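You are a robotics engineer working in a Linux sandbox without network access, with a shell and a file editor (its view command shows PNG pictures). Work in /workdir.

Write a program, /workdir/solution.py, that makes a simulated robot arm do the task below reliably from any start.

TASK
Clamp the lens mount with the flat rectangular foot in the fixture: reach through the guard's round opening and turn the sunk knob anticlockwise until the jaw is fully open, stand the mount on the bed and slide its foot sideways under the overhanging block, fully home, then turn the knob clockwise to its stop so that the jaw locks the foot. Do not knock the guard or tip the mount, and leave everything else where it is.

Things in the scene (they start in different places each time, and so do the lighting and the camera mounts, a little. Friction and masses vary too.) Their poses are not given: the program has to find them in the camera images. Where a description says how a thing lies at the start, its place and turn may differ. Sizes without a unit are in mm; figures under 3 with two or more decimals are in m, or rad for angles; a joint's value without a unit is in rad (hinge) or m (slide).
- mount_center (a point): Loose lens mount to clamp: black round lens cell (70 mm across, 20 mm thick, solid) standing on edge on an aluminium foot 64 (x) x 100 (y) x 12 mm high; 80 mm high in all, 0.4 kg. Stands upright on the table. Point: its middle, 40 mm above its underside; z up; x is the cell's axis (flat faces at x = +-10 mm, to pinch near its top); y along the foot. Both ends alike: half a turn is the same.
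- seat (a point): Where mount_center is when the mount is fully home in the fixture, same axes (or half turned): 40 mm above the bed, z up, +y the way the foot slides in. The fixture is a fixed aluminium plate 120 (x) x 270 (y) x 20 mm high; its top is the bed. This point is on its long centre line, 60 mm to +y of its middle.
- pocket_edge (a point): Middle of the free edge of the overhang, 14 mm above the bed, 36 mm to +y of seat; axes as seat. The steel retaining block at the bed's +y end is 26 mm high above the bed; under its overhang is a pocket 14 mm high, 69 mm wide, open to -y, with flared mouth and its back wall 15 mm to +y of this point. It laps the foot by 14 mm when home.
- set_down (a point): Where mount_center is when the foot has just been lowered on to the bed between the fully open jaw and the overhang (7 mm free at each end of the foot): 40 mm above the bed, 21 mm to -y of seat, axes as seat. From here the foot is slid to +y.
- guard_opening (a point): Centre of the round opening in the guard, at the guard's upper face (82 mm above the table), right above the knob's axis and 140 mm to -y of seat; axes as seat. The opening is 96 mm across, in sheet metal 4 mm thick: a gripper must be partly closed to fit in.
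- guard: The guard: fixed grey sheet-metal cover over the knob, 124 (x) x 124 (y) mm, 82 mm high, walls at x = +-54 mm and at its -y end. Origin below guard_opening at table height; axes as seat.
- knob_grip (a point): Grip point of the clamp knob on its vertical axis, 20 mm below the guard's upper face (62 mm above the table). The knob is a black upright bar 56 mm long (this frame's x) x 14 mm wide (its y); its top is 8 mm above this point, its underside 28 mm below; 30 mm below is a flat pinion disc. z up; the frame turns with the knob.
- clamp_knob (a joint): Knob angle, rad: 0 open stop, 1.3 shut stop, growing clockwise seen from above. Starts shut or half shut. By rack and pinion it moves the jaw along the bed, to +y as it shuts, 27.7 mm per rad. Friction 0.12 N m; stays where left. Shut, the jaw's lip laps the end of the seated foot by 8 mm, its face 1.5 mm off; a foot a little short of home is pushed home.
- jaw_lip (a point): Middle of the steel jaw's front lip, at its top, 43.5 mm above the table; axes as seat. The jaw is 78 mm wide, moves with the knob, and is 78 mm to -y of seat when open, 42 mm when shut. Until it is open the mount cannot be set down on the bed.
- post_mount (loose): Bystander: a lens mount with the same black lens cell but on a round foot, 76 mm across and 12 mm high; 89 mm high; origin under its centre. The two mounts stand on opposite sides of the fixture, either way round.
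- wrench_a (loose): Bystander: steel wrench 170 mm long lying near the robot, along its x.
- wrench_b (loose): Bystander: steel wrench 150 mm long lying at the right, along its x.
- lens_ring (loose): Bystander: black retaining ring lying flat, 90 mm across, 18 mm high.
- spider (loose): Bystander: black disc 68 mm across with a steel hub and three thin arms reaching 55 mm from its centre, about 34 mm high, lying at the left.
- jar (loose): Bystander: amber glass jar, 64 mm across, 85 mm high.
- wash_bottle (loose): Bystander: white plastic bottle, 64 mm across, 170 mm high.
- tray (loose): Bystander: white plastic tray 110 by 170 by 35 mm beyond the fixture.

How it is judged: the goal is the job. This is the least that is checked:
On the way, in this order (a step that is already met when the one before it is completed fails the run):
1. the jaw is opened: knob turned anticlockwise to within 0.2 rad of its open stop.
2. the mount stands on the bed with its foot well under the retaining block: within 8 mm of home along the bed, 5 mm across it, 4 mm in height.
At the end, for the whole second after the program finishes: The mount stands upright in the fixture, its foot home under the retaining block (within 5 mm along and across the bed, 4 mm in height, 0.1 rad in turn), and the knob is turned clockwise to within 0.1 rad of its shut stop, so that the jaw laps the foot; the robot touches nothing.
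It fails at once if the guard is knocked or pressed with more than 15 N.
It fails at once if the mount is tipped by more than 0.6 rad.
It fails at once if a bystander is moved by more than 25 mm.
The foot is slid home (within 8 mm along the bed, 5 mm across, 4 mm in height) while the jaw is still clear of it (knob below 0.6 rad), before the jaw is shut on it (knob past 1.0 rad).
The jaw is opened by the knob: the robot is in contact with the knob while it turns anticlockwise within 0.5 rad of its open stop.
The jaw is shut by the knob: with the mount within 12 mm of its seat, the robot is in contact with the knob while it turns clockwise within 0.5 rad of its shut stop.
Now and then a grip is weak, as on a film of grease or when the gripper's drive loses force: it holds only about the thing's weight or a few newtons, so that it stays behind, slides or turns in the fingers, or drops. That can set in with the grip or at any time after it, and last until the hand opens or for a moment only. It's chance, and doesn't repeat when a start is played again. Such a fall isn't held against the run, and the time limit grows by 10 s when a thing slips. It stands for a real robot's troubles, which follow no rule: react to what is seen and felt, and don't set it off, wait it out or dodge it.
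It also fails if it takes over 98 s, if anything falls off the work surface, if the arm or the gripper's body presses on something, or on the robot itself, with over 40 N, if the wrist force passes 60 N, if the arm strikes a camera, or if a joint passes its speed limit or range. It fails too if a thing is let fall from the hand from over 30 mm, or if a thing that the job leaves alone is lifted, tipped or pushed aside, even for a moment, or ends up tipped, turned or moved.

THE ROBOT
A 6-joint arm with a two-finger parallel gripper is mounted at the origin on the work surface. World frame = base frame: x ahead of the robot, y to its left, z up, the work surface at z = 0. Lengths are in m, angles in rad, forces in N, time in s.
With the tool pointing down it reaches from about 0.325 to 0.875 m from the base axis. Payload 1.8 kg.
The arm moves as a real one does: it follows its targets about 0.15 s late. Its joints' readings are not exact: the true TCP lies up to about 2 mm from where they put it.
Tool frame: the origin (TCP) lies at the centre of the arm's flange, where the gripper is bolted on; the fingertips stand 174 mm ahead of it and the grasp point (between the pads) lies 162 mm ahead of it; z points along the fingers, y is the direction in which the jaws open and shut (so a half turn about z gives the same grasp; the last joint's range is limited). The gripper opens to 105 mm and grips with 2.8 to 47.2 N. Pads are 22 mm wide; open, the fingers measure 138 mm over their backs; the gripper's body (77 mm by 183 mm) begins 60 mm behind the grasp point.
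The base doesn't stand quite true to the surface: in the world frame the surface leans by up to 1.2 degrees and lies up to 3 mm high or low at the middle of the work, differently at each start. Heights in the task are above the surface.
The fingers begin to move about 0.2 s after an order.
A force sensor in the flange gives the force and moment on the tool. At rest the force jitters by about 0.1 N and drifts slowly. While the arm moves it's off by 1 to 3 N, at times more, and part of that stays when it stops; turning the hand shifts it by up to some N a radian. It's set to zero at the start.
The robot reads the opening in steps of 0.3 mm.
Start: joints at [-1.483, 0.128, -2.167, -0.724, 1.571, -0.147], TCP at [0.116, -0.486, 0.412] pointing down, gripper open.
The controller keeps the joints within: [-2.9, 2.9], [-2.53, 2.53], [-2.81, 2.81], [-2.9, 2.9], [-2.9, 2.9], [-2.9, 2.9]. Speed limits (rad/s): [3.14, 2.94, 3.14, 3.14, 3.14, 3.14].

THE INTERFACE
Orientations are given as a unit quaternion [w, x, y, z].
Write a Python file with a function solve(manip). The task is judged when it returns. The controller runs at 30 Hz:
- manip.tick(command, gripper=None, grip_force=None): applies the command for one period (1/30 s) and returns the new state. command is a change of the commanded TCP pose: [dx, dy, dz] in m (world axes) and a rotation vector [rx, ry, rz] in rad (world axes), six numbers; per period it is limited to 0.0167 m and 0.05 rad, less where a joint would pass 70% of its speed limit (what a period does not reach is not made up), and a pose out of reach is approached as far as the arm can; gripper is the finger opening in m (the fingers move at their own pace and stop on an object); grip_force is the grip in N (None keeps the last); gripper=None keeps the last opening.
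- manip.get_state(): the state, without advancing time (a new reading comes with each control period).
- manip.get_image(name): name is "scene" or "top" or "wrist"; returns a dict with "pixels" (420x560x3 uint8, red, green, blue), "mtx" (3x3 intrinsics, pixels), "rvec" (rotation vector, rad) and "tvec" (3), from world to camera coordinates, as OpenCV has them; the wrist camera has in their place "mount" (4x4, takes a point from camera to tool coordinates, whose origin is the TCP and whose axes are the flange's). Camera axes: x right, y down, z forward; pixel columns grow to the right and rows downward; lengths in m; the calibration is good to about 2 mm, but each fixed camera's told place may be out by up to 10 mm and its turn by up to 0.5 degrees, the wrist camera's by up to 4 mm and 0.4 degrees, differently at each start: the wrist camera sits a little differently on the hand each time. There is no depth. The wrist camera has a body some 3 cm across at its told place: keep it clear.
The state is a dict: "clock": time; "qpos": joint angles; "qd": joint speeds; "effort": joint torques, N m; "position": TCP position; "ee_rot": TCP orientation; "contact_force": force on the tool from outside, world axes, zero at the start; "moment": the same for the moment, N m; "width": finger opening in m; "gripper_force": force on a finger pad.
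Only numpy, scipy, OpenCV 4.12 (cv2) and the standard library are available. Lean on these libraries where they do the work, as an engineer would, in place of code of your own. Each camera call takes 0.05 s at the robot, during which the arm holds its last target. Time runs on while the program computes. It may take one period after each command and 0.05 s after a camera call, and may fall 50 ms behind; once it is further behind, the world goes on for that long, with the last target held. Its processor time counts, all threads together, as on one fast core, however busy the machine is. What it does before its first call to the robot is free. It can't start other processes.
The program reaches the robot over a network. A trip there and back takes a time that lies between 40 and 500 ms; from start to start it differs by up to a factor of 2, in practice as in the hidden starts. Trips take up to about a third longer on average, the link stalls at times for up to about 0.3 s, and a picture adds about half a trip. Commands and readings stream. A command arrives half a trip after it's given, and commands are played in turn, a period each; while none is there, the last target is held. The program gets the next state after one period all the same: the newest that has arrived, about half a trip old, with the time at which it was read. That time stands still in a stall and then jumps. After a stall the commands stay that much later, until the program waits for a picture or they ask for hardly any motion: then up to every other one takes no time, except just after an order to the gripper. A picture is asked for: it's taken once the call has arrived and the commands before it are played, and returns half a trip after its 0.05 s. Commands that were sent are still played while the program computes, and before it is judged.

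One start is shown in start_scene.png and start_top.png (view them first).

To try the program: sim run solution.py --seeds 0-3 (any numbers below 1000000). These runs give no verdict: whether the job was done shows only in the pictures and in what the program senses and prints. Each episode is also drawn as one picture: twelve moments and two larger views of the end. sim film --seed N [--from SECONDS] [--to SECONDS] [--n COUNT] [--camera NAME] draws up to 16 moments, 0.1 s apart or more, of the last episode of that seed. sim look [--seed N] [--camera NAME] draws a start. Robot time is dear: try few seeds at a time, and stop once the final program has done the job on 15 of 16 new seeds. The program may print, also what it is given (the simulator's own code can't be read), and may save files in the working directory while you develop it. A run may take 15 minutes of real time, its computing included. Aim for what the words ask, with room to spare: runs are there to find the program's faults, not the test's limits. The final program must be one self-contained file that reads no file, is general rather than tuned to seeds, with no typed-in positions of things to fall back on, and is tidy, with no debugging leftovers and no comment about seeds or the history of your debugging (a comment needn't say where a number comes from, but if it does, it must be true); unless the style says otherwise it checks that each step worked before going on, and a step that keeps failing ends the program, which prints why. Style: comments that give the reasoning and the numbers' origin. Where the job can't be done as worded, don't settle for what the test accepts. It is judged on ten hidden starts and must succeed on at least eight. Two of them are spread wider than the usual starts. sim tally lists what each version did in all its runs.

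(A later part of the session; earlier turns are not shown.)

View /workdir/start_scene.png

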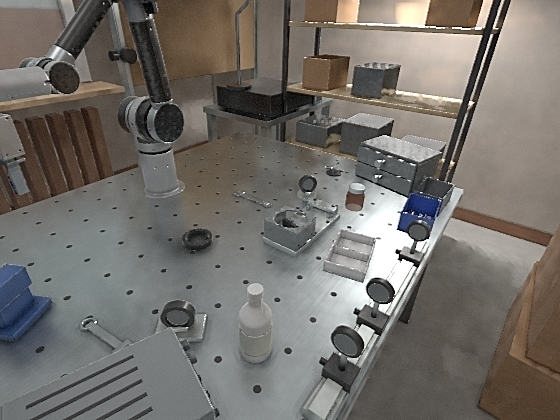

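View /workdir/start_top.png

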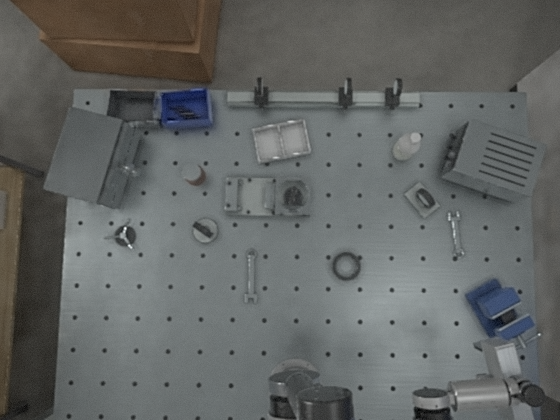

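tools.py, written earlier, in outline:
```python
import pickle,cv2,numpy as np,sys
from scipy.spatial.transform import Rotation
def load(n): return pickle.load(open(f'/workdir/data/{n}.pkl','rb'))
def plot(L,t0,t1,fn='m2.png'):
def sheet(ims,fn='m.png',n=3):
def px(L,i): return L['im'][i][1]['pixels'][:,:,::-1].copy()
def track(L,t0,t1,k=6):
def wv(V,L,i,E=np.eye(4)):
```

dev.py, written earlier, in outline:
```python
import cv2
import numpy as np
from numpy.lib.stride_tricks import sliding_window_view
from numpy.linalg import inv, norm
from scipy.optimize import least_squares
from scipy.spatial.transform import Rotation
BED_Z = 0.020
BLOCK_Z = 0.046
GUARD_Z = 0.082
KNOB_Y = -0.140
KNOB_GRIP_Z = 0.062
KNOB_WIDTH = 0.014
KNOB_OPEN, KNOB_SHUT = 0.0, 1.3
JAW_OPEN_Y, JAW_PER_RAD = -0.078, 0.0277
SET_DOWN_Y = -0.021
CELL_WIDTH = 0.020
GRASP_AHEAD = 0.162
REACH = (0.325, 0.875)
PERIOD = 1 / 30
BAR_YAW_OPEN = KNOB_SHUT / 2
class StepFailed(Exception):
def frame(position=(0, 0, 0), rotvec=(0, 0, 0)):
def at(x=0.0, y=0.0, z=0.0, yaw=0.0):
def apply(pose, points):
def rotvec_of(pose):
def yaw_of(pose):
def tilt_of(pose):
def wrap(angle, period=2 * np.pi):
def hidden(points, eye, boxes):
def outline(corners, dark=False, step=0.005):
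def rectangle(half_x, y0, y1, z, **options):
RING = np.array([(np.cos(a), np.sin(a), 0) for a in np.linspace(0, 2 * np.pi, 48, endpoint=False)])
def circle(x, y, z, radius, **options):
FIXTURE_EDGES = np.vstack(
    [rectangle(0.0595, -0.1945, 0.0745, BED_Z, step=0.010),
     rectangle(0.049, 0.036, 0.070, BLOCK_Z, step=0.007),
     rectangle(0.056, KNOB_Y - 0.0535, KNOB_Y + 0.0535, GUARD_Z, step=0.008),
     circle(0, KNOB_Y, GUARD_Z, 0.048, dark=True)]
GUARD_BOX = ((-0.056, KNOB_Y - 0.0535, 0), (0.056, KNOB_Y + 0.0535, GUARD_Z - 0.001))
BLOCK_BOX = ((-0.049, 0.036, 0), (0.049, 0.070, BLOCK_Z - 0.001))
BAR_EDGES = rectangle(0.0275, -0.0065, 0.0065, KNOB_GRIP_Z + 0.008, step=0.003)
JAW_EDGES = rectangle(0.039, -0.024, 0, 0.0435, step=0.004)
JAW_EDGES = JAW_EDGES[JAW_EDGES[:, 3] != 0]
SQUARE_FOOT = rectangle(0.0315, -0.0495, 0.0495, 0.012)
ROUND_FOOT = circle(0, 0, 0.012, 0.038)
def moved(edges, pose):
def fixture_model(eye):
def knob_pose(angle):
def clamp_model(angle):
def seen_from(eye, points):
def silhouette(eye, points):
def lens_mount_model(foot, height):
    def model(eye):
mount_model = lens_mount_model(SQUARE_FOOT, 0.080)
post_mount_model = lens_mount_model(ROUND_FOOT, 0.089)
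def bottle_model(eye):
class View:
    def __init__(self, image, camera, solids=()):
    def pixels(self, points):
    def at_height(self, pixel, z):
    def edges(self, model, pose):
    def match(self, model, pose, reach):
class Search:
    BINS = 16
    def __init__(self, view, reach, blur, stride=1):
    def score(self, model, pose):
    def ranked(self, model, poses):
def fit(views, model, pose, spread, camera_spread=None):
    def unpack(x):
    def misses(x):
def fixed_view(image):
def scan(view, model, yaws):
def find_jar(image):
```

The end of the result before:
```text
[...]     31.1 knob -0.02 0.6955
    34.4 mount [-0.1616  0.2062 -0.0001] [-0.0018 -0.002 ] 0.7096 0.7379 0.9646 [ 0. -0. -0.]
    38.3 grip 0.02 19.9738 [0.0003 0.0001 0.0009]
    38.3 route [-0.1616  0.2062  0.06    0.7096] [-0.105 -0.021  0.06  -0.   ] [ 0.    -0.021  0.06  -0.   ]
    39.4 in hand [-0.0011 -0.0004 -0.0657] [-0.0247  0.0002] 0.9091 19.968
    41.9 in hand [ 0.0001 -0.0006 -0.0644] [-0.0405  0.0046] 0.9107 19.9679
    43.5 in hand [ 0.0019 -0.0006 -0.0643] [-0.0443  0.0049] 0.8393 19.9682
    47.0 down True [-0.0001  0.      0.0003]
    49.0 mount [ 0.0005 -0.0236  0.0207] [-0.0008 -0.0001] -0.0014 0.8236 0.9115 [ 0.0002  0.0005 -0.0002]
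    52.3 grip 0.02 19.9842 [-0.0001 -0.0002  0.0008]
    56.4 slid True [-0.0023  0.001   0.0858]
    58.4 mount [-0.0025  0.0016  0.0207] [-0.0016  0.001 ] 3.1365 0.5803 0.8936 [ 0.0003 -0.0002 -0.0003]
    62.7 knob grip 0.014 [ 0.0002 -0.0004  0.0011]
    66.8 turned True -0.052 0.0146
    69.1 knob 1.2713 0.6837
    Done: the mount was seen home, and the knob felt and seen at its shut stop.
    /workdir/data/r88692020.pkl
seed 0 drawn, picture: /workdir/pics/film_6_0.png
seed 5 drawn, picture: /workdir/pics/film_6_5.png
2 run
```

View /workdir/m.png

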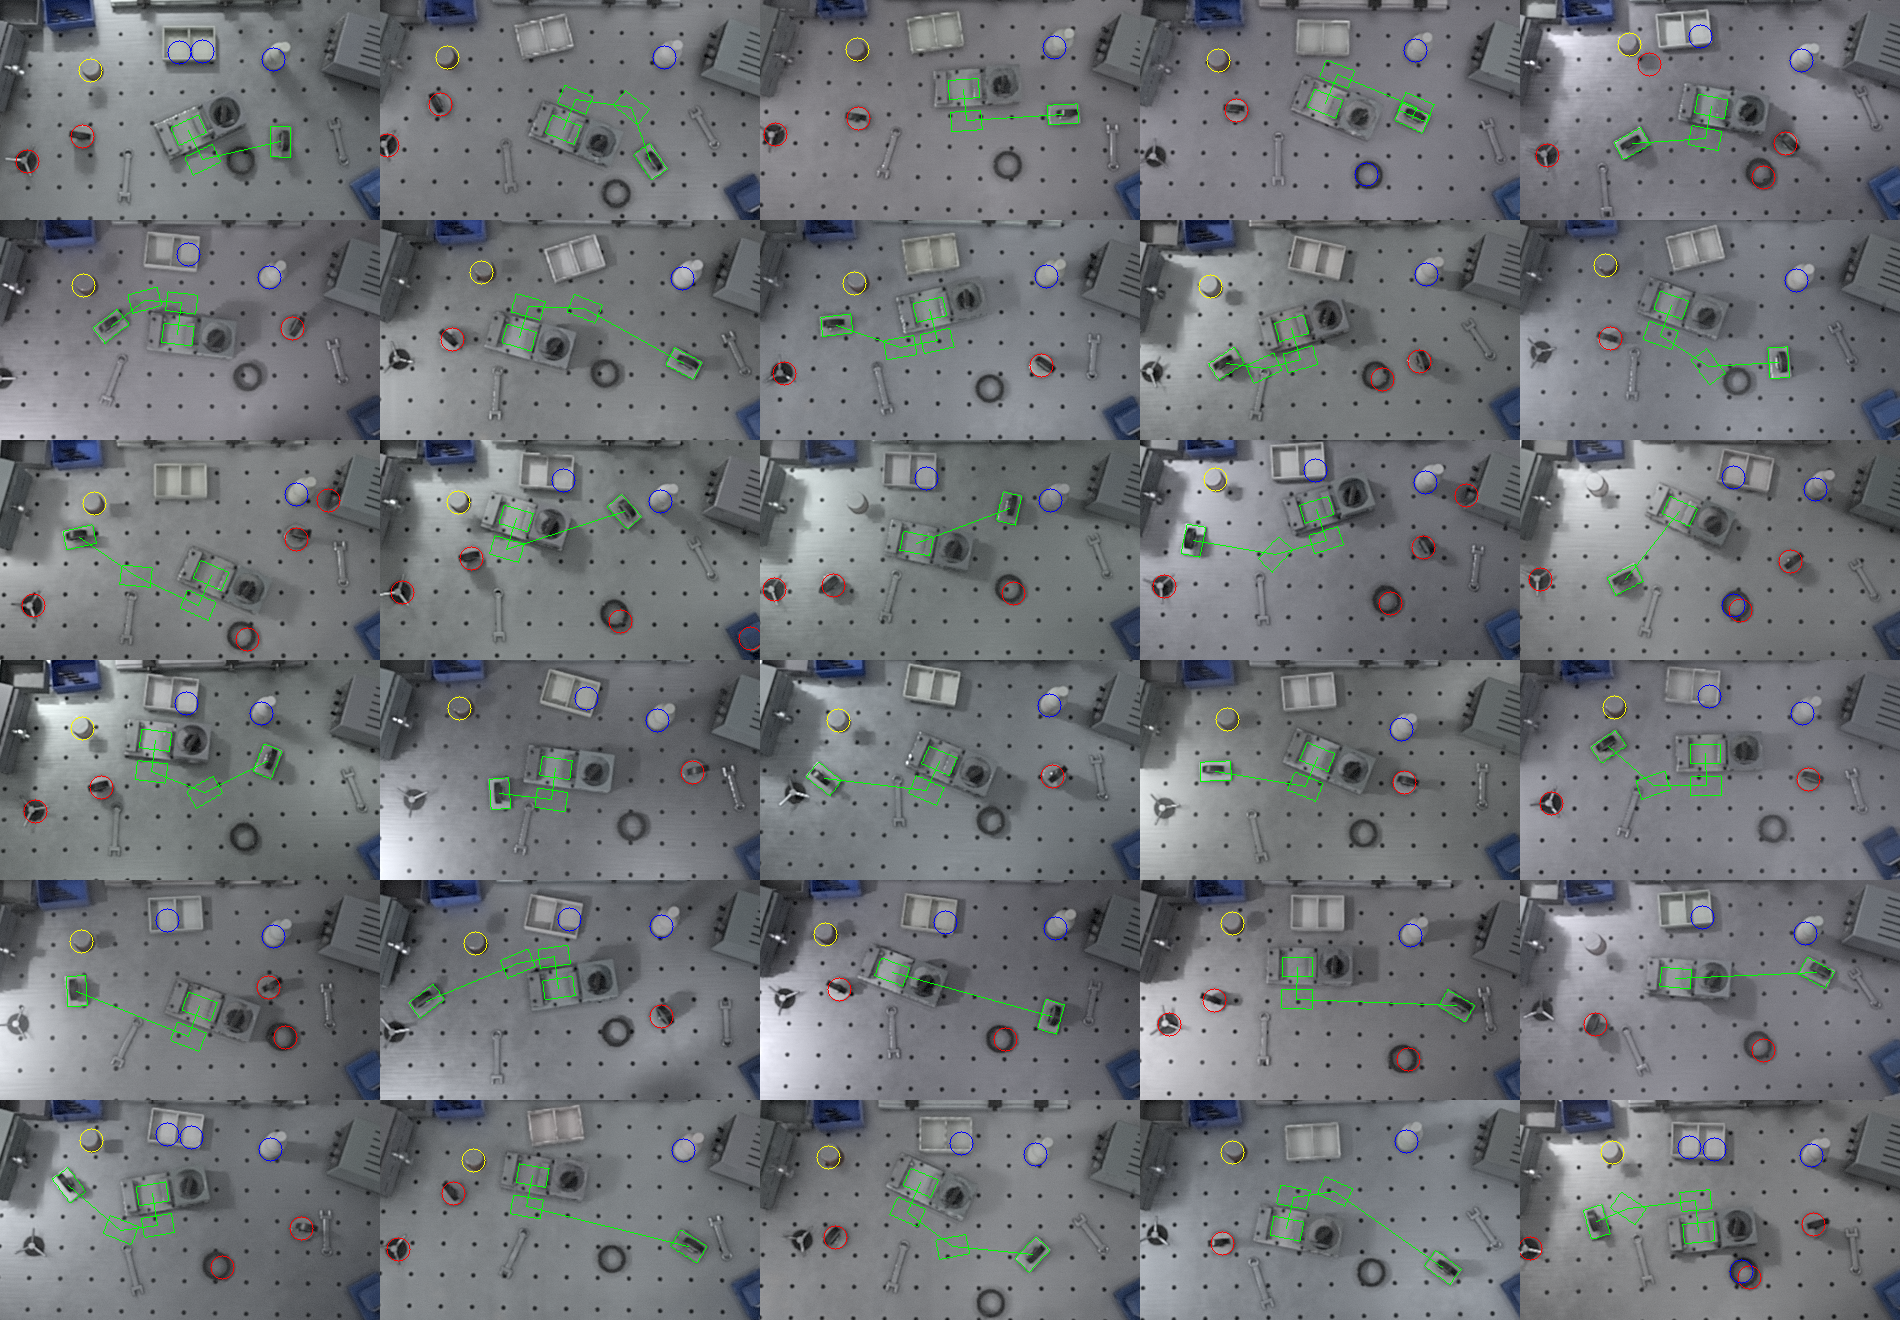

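```bash
cd /workdir; cat > t5.py <<'E'
from tools import *
import dev as V
A=load('r88686210');B=load('r88692020'); plot(B,36,58)
print([(e[1],e[2][0]) for e in A['ev']]); print([(e[1],e[2][0]) for e in B['ev']])
F,E,_=survey(V,A)
def dr(i):
    I=px(A,i); v=wv(V,A,i,E); H=v.solids[0][0]@V.HAND_IN_TOOL
    for u in v.edges(V.mount_model,H@V.at(z=-.065,yaw=np.pi/2))[1]: cv2.circle(I,tuple(np.rint(u).astype(int)),1,(0,0,255),-1)
    return I
sheet([dr(9),dr(12),px(A,13),px(A,14),px(A,15)]+[px(B,i) for i in (3,4,12,16)])
track(B,44,57.5)
E
python3 t5.py
```

View /workdir/m.png

View /workdir/pics/film_6_5.png

```text
[(4, 'survey'), (5, 'knob'), (5, 'knob grip'), (5, 'turned'), (6, 'knob'), (7, 'mount'), (7, 'grip'), (7, 'route'), (8, 'in hand'), (9, 'in hand'), (10, 'in hand'), (11, 'in hand'), (11, 'down'), (12, 'mount'), (12, 'grip'), (12, 'slid'), (13, 'mount'), (13, 'knob grip'), (13, 'turned'), (14, 'knob')]
[(4, 'survey'), (7, 'survey'), (8, 'knob'), (8, 'knob grip'), (8, 'turned'), (9, 'knob'), (10, 'mount'), (10, 'grip'), (10, 'route'), (11, 'in hand'), (12, 'in hand'), (13, 'in hand'), (13, 'down'), (14, 'mount'), (14, 'grip'), (14, 'slid'), (15, 'mount'), (15, 'knob grip'), (15, 'turned'), (16, 'knob')]
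Traceback (most recent call last):
  File "/workdir/t5.py", line 10, in <module>
    sheet([dr(9),dr(12),px(A,13),px(A,14),px(A,15)]+[px(B,i) for i in (3,4,12,16)])
                                          ~~^^^^^^
  File "/workdir/tools.py", line 20, in px
    def px(L,i): return L['im'][i][1]['pixels'][:,:,::-1].copy()
                        ~~~~~~~^^^
IndexError: list index out of range
```

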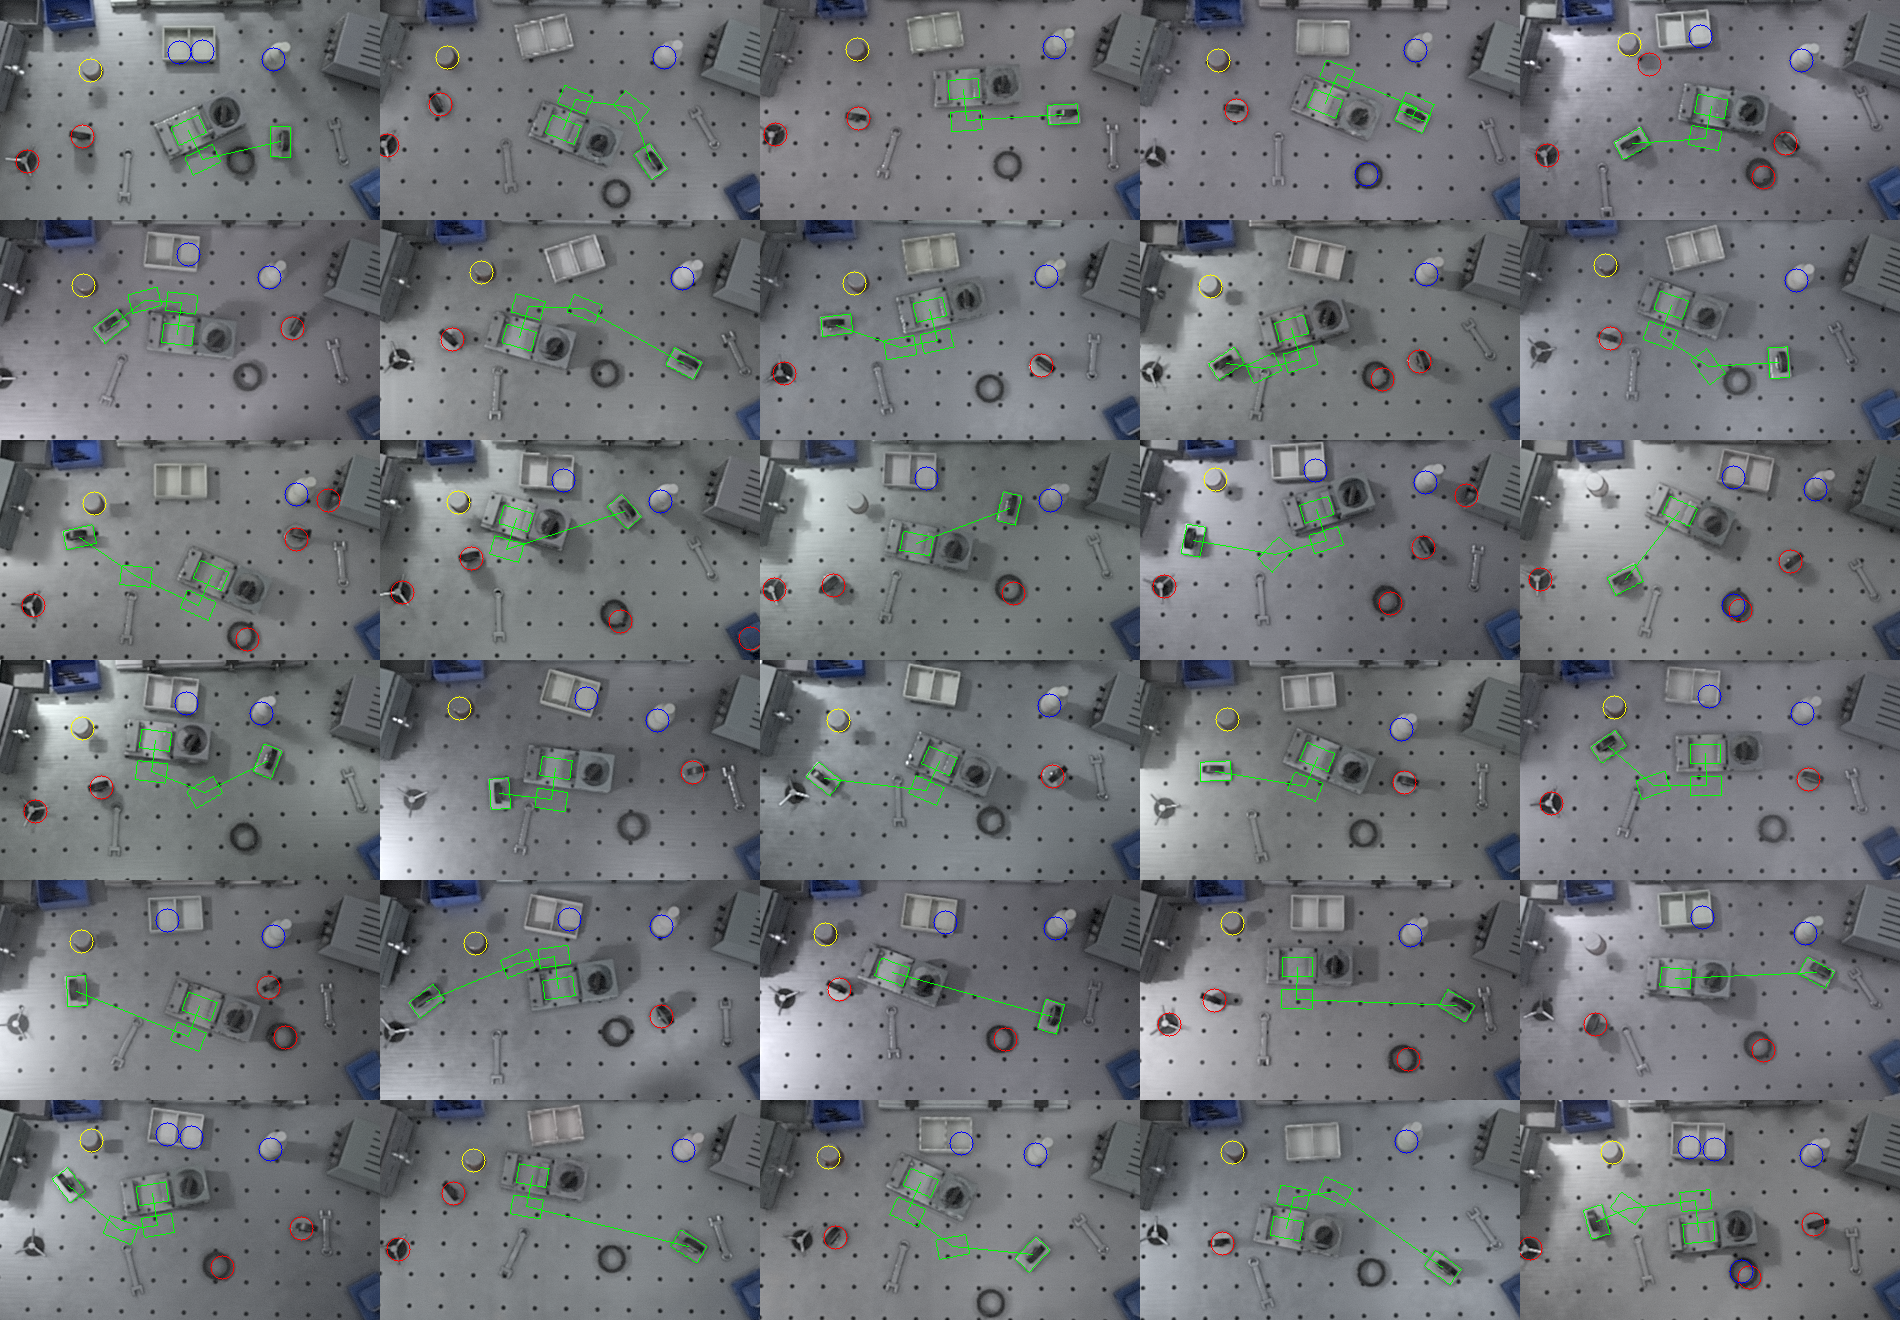

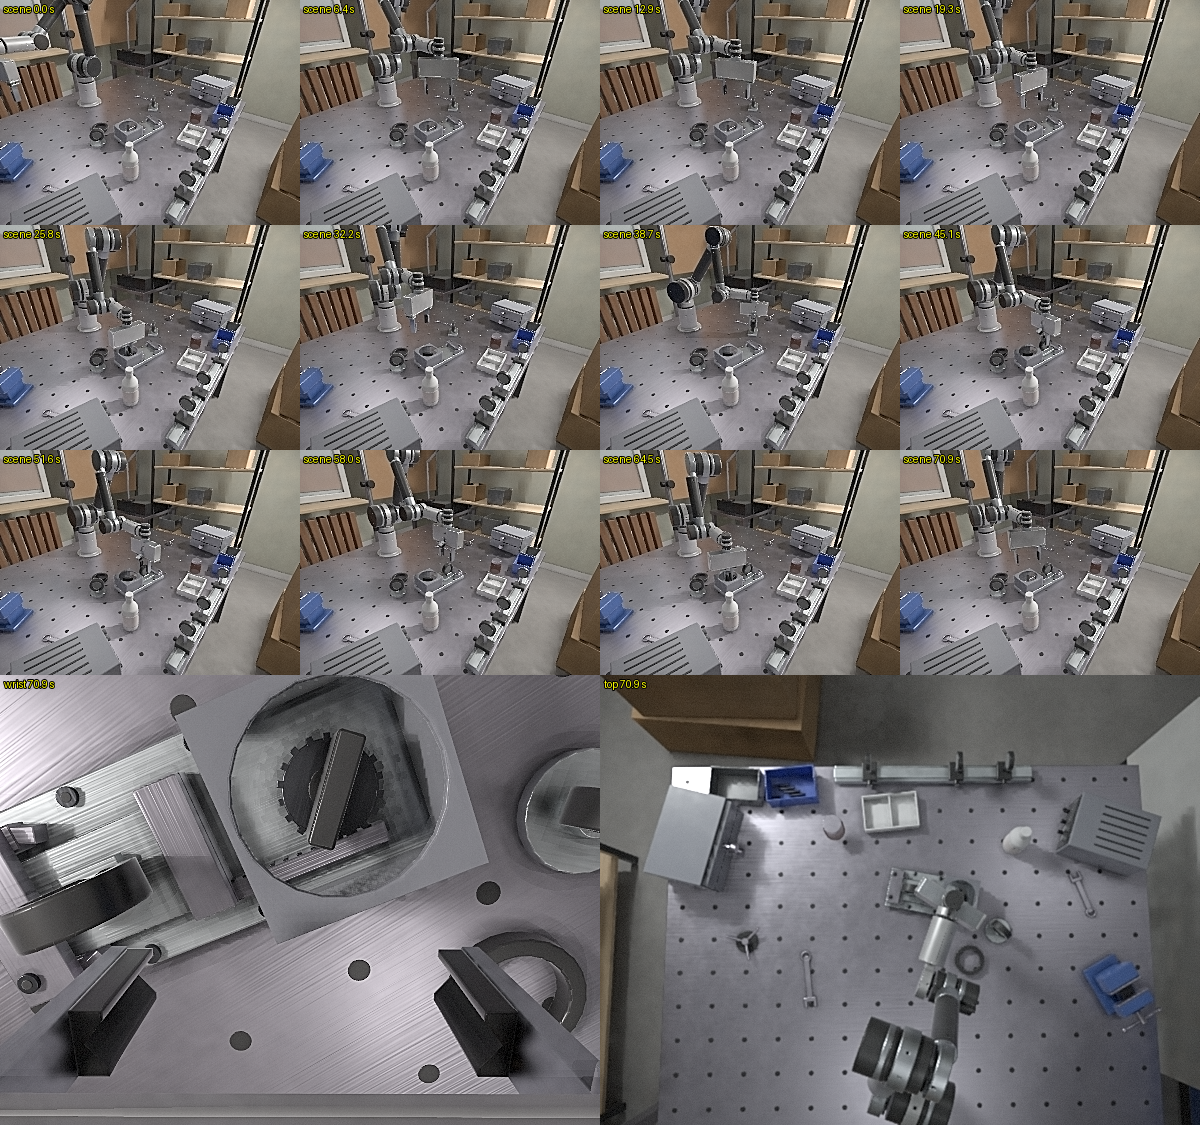

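```bash
cd /workdir; sed -i 's/sheet(.*/sheet([dr(8),dr(11),px(A,12),px(A,13),px(A,14)]+[px(B,i) for i in (2,3,12,15)])/; /^print/d' t5.py; python3 t5.py
```

View /workdir/m.png

```text
44.02 [538.77 -32.72 117.2 ] [0.03 0.04 3.53] [ 2.24  0.2  -1.45] 0.002 [ 0.44 -7.4  -3.36] 20.0 20.0
44.23 [538.6  -33.04 108.88] [ 0.2   0.37 11.85] [ 2.26  0.2  -0.76] 0.003 [ 0.46 -7.56 -3.25] 20.0 20.0
44.45 [538.39 -33.45  98.37] [ 1.89  0.47 18.06] [ 1.52 -3.49  0.12] 0.157 [ 0.25 -7.41 -3.43] 20.0 20.0
44.61 [538.2  -33.79  89.44] [ 3.5   0.52 19.13] [ 1.09 -5.6   0.69] 0.186 [ 1.73 -7.68 -2.41] 20.0 20.0
44.81 [538.12 -33.95  85.29] [ 1.36  1.13 11.26] [ 1.97 -1.34  1.45] 0.143 [ 1.14 -7.79 -3.26] 20.0 20.0
45.05 [538.12 -33.95  85.2 ] [0.38 0.03 2.81] [ 2.14 -0.51 -0.31] 0.072 [ 0.44 -7.48 -3.42] 20.0 20.0
45.24 [538.12 -33.95  85.2 ] [0.17 0.01 0.93] [ 2.14 -0.52 -0.27] 0.010 [ 1.   -7.24 -2.73] 20.0 20.0
45.42 [538.12 -33.95  85.2 ] [ 0.23 -0.    1.01] [ 2.04 -1.   -0.26] 0.002 [ 0.97 -7.35 -2.81] 20.0 20.0
45.65 [538.12 -33.95  84.54] [0.17 0.01 1.63] [ 2.07 -0.9  -0.25] 0.001 [ 0.92 -7.41 -3.04] 20.0 20.0
45.85 [538.12 -33.95  83.56] [ 0.11 -0.13  2.6 ] [ 1.35 -0.69 -0.25] 0.001 [ 1.03 -7.25 -2.81] 20.0 20.0
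46.04 [538.12 -33.95  82.58] [ 0.23 -0.16  2.7 ] [ 1.25 -1.17 -0.25] 0.022 [ 0.5  -7.55 -3.11] 20.0 20.0
46.24 [538.12 -33.95  81.59] [ 0.19 -0.15  2.44] [ 1.35 -0.71 -0.25] 0.015 [ 0.87 -7.46 -2.89] 20.0 20.0
46.42 [538.12 -33.95  80.61] [ 0.27 -0.17  2.63] [ 1.3  -0.94 -0.25] 0.014 [ 0.87 -7.56 -2.91] 20.0 20.0
46.62 [538.12 -33.95  79.62] [ 0.32 -0.18  2.66] [ 1.28 -1.02 -0.25] 0.016 [ 0.88 -7.71 -3.08] 20.0 20.0
46.85 [538.12 -33.95  78.64] [-0.25 -0.06  2.24] [ 1.52  0.08 -0.25] 0.015 [ 0.9  -7.56 -3.4 ] 20.0 20.0
47.03 [538.12 -33.95  77.99] [ 0.07 -0.11  2.49] [ 1.24 -1.52 -0.23] 0.019 [ 0.26 -8.19  1.8 ] 20.0 20.0
47.21 [538.12 -33.95  77.99] [ 0.56 -0.2   2.31] [ 0.88 -3.63 -0.24] 0.025 [-0.94 -7.37  7.88] 20.0 20.0
47.42 [538.12 -33.95  77.99] [ 0.7  -0.26  1.96] [ 0.61 -4.26 -0.25] 0.009 [ 1.56 -7.47  1.47] 25.3 0.0
47.62 [538.12 -33.95  78.77] [ 0.34 -0.18  0.37] [ 0.94 -2.67 -0.25] 0.001 [ 0.84 -7.48  0.28] 43.6 0.0
47.85 [538.12 -33.95 110.23] [  0.35  -0.17 -31.08] [ 1.02 -2.71 -0.26] 0.025 [ 0.69 -7.47  0.39] 44.1 0.0
48.03 [538.12 -33.95 146.89] [ -3.6    0.78 -66.65] [ 5.45 15.47 -0.29] 0.429 [ 1.9  -7.92 -1.43] 44.1 0.0
48.25 [536.75 -40.27 150.  ] [ -3.47   7.37 -29.22] [ 7.36 16.77 -0.27] 0.587 [ 0.28 -7.89  0.52] 44.1 0.0
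48.44 [530.84 -67.67 150.  ] [ 4.74 34.29 -3.67] [13.4  11.62  0.78] 0.113 [ 0.29 -7.97  0.04] 44.1 0.0
48.62 [530.22 -70.57 150.  ] [ 4.32 24.51 -2.77] [14.32 12.61  4.14] 0.251 [ 0.2  -6.84  0.19] 60.1 0.0
48.84 [530.22 -70.57 150.  ] [1.17 1.03 0.25] [ 4.57  1.97 -2.67] 0.058 [ 0.82 -8.27  0.57] 99.8 0.0
49.47 [530.36 -69.96 149.66] [-0.04 -0.84  1.22] [ 1.97 -0.76 -0.62] 0.002 [ 0.85 -7.37 -0.13] 105.1 0.0
49.67 [535.39 -47.98 137.41] [ -5.08 -22.82  13.49] [-5.   -5.95  0.23] 0.003 [ 0.84 -7.39 -0.2 ] 105.1 0.0
49.87 [538.45 -34.71 129.24] [ -5.57 -30.84  21.47] [-11.07 -16.01  -5.76] 0.207 [-0.05 -8.36  0.91] 93.3 0.0
50.07 [538.75 -35.11 118.62] [-4.79 -5.3  13.34] [ 0.2   4.47 -0.27] 0.182 [ 1.13 -6.46  0.4 ] 55.9 0.0
50.27 [538.75 -35.11 118.62] [-1.14  0.31  4.43] [1.42 0.58 0.95] 0.159 [ 0.91 -8.02  0.28] 44.1 0.0
50.44 [538.75 -35.11 118.62] [-1.07  0.4  -0.51] [2.48 3.36 0.33] 0.024 [ 0.77 -7.34  0.32] 44.1 0.0
50.67 [538.71 -35.06 114.35] [-0.17  0.22  4.44] [2.19 0.74 0.21] 0.015 [ 0.49 -7.34  0.06] 44.1 0.0
50.86 [538.6  -34.91 100.91] [ 0.86 -0.1  18.69] [ 1.52 -2.83  0.17] 0.077 [ 0.8  -7.62  0.48] 44.1 0.0
51.06 [538.48 -34.75  86.65] [ 3.23 -0.73 27.09] [ 0.22 -9.14  0.02] 0.201 [ 0.26 -8.25  0.25] 44.1 0.0
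51.27 [538.43 -34.68  80.62] [ 2.59 -0.65 15.08] [ 1.18 -4.51 -0.26] 0.217 [ 0.25 -7.46  0.27] 44.1 0.0
51.46 [538.43 -34.68  80.62] [ 0.5  -0.22  3.08] [ 2.18  0.3  -0.44] 0.111 [ 0.55 -7.42 -0.55] 44.1 0.0
51.67 [538.43 -34.68  80.62] [ 0.35 -0.19  0.9 ] [ 1.94 -0.82 -0.49] 0.008 [ 0.97 -7.41  0.67] 44.1 0.0
51.86 [538.43 -34.68  80.62] [ 0.21 -0.16  0.85] [ 1.95 -0.78 -0.5 ] 0.003 [ 0.72 -7.14  0.36] 41.0 0.0
52.07 [538.43 -34.68  80.62] [ 0.15 -0.14  0.8 ] [ 1.98 -0.71 -0.53] 0.002 [ 0.51 -7.55 -0.85] 20.0 20.0
52.26 [538.43 -34.68  80.62] [ 0.15 -0.15  0.8 ] [ 1.97 -0.71 -0.53] 0.003 [ 0.75 -7.51 -1.14] 20.0 20.0
52.48 [538.03 -34.43  80.63] [ 0.55 -0.4   0.8 ] [ 1.86 -1.46 -1.97] 0.001 [ 0.57 -7.44 -1.  ] 20.0 20.0
52.66 [538.28 -33.14  80.64] [ 0.35 -0.95  0.8 ] [ 1.81 -1.49 -0.58] 0.001 [ 0.51 -7.94 -0.78] 20.0 20.0
52.86 [538.75 -30.72  80.66] [-0.25 -3.05  0.76] [ 1.72 -1.37 -0.01] 0.006 [ 0.65 -9.08  4.6 ] 20.0 20.0
53.05 [539.39 -27.5   80.69] [-0.77 -4.83  0.75] [ 1.68 -1.39  0.29] 0.021 [ 0.56 -9.62  5.32] 20.0 20.0
53.27 [540.09 -23.88  80.73] [-1.27 -5.48  0.76] [ 1.58 -1.45  0.23] 0.030 [ 0.32 -9.88  7.27] 20.0 20.0
53.45 [540.79 -20.35  80.76] [-1.76 -5.9   0.77] [ 1.48 -1.51  0.16] 0.034 [  0.41 -10.39   8.87] 20.0 20.0
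53.67 [541.37 -17.35  80.79] [-2.12 -5.07  0.8 ] [ 1.35 -1.59  0.09] 0.033 [  0.29 -10.95  11.19] 20.0 20.0
53.87 [541.78 -15.28  80.81] [-2.35 -3.83  0.83] [ 1.24 -1.64  0.02] 0.029 [  0.63 -10.98  12.9 ] 20.0 20.0
54.00 [541.95 -14.41  80.82] [-2.43 -2.82  0.85] [ 1.17 -1.69  0.01] 0.023 [  0.51 -11.52  14.01] 20.0 20.0
54.27 [541.95 -14.39  80.82] [-2.32 -0.57  0.89] [ 1.08 -1.76 -0.53] 0.008 [  2.56 -11.91  13.89] 20.0 20.0
54.48 [541.95 -14.39  80.82] [-2.31 -0.4   0.89] [ 1.05 -1.76 -0.9 ] 0.007 [  2.66 -12.31  13.61] 20.0 20.0
54.66 [541.98 -14.26  80.82] [-2.21 -0.06  0.91] [ 1.12 -1.87 -0.17] 0.001 [  2.88 -11.62  10.27] 20.0 20.0
54.84 [542.13 -13.49  80.83] [-2.36 -0.82  0.9 ] [ 1.11 -1.87 -0.15] 0.001 [  2.86 -11.56  10.16] 20.0 20.0
55.07 [542.28 -12.72  80.83] [-2.52 -1.57  0.9 ] [ 1.17 -1.86 -1.22] 0.002 [  2.57 -10.76  10.38] 20.0 20.0
55.27 [542.43 -11.95  80.84] [-2.53 -1.53  0.92] [ 1.16 -1.96 -0.99] 0.011 [  3.13 -10.61   6.64] 20.0 20.0
55.47 [542.58 -11.18  80.85] [-2.59 -1.48  0.94] [ 1.07 -2.08 -0.9 ] 0.008 [  5.51 -11.57   4.66] 20.0 20.0
55.67 [542.73 -10.41  80.86] [-2.59 -1.42  0.98] [ 1.1  -2.22 -0.81] 0.008 [  4.95 -10.67   2.02] 20.0 20.0
55.88 [542.88  -9.63  80.86] [-2.68 -1.41  1.01] [ 1.02 -2.33 -0.93] 0.008 [  6.46 -11.26   1.6 ] 20.0 20.0
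56.05 [543.01  -8.99  80.87] [-2.66 -1.33  1.04] [ 1.06 -2.47 -0.79] 0.012 [  5.87 -10.    -0.7 ] 20.0 20.0
56.26 [543.01  -8.99  80.87] [-2.6  -1.16  1.12] [ 0.41 -2.6  -1.45] 0.005 [  4.97 -15.69   1.91] 20.0 20.0
56.47 [543.01  -8.99  80.87] [-2.48 -1.05  1.18] [ 0.03 -2.71 -1.9 ] 0.002 [  1.27 -17.76   2.69] 20.0 20.0
56.67 [543.01  -8.99  80.87] [-2.48 -1.05  1.18] [ 0.03 -2.71 -2.01] 0.001 [  1.33 -17.7    2.76] 20.0 20.0
56.87 [543.01  -8.99  80.87] [-3.05  0.64  0.54] [ 2.91 -0.13 -0.18] 0.033 [ 0.66 -8.18  0.12] 33.2 0.0
57.07 [543.01  -8.99  87.47] [-0.76  0.87 -5.04] [ 2.59 -2.14  0.92] 0.021 [ 0.88 -7.37 -0.46] 43.8 0.0
57.27 [543.01  -8.99 126.12] [ -0.57   0.86 -44.29] [3.06 0.91 0.94] 0.107 [ 1.04 -7.58  0.24] 44.1 0.0
57.46 [543.01  -8.99 150.  ] [ -3.28   1.28 -56.55] [ 5.51 16.5   0.91] 0.517 [ 0.71 -7.53 -0.9 ] 44.1 0.0
```

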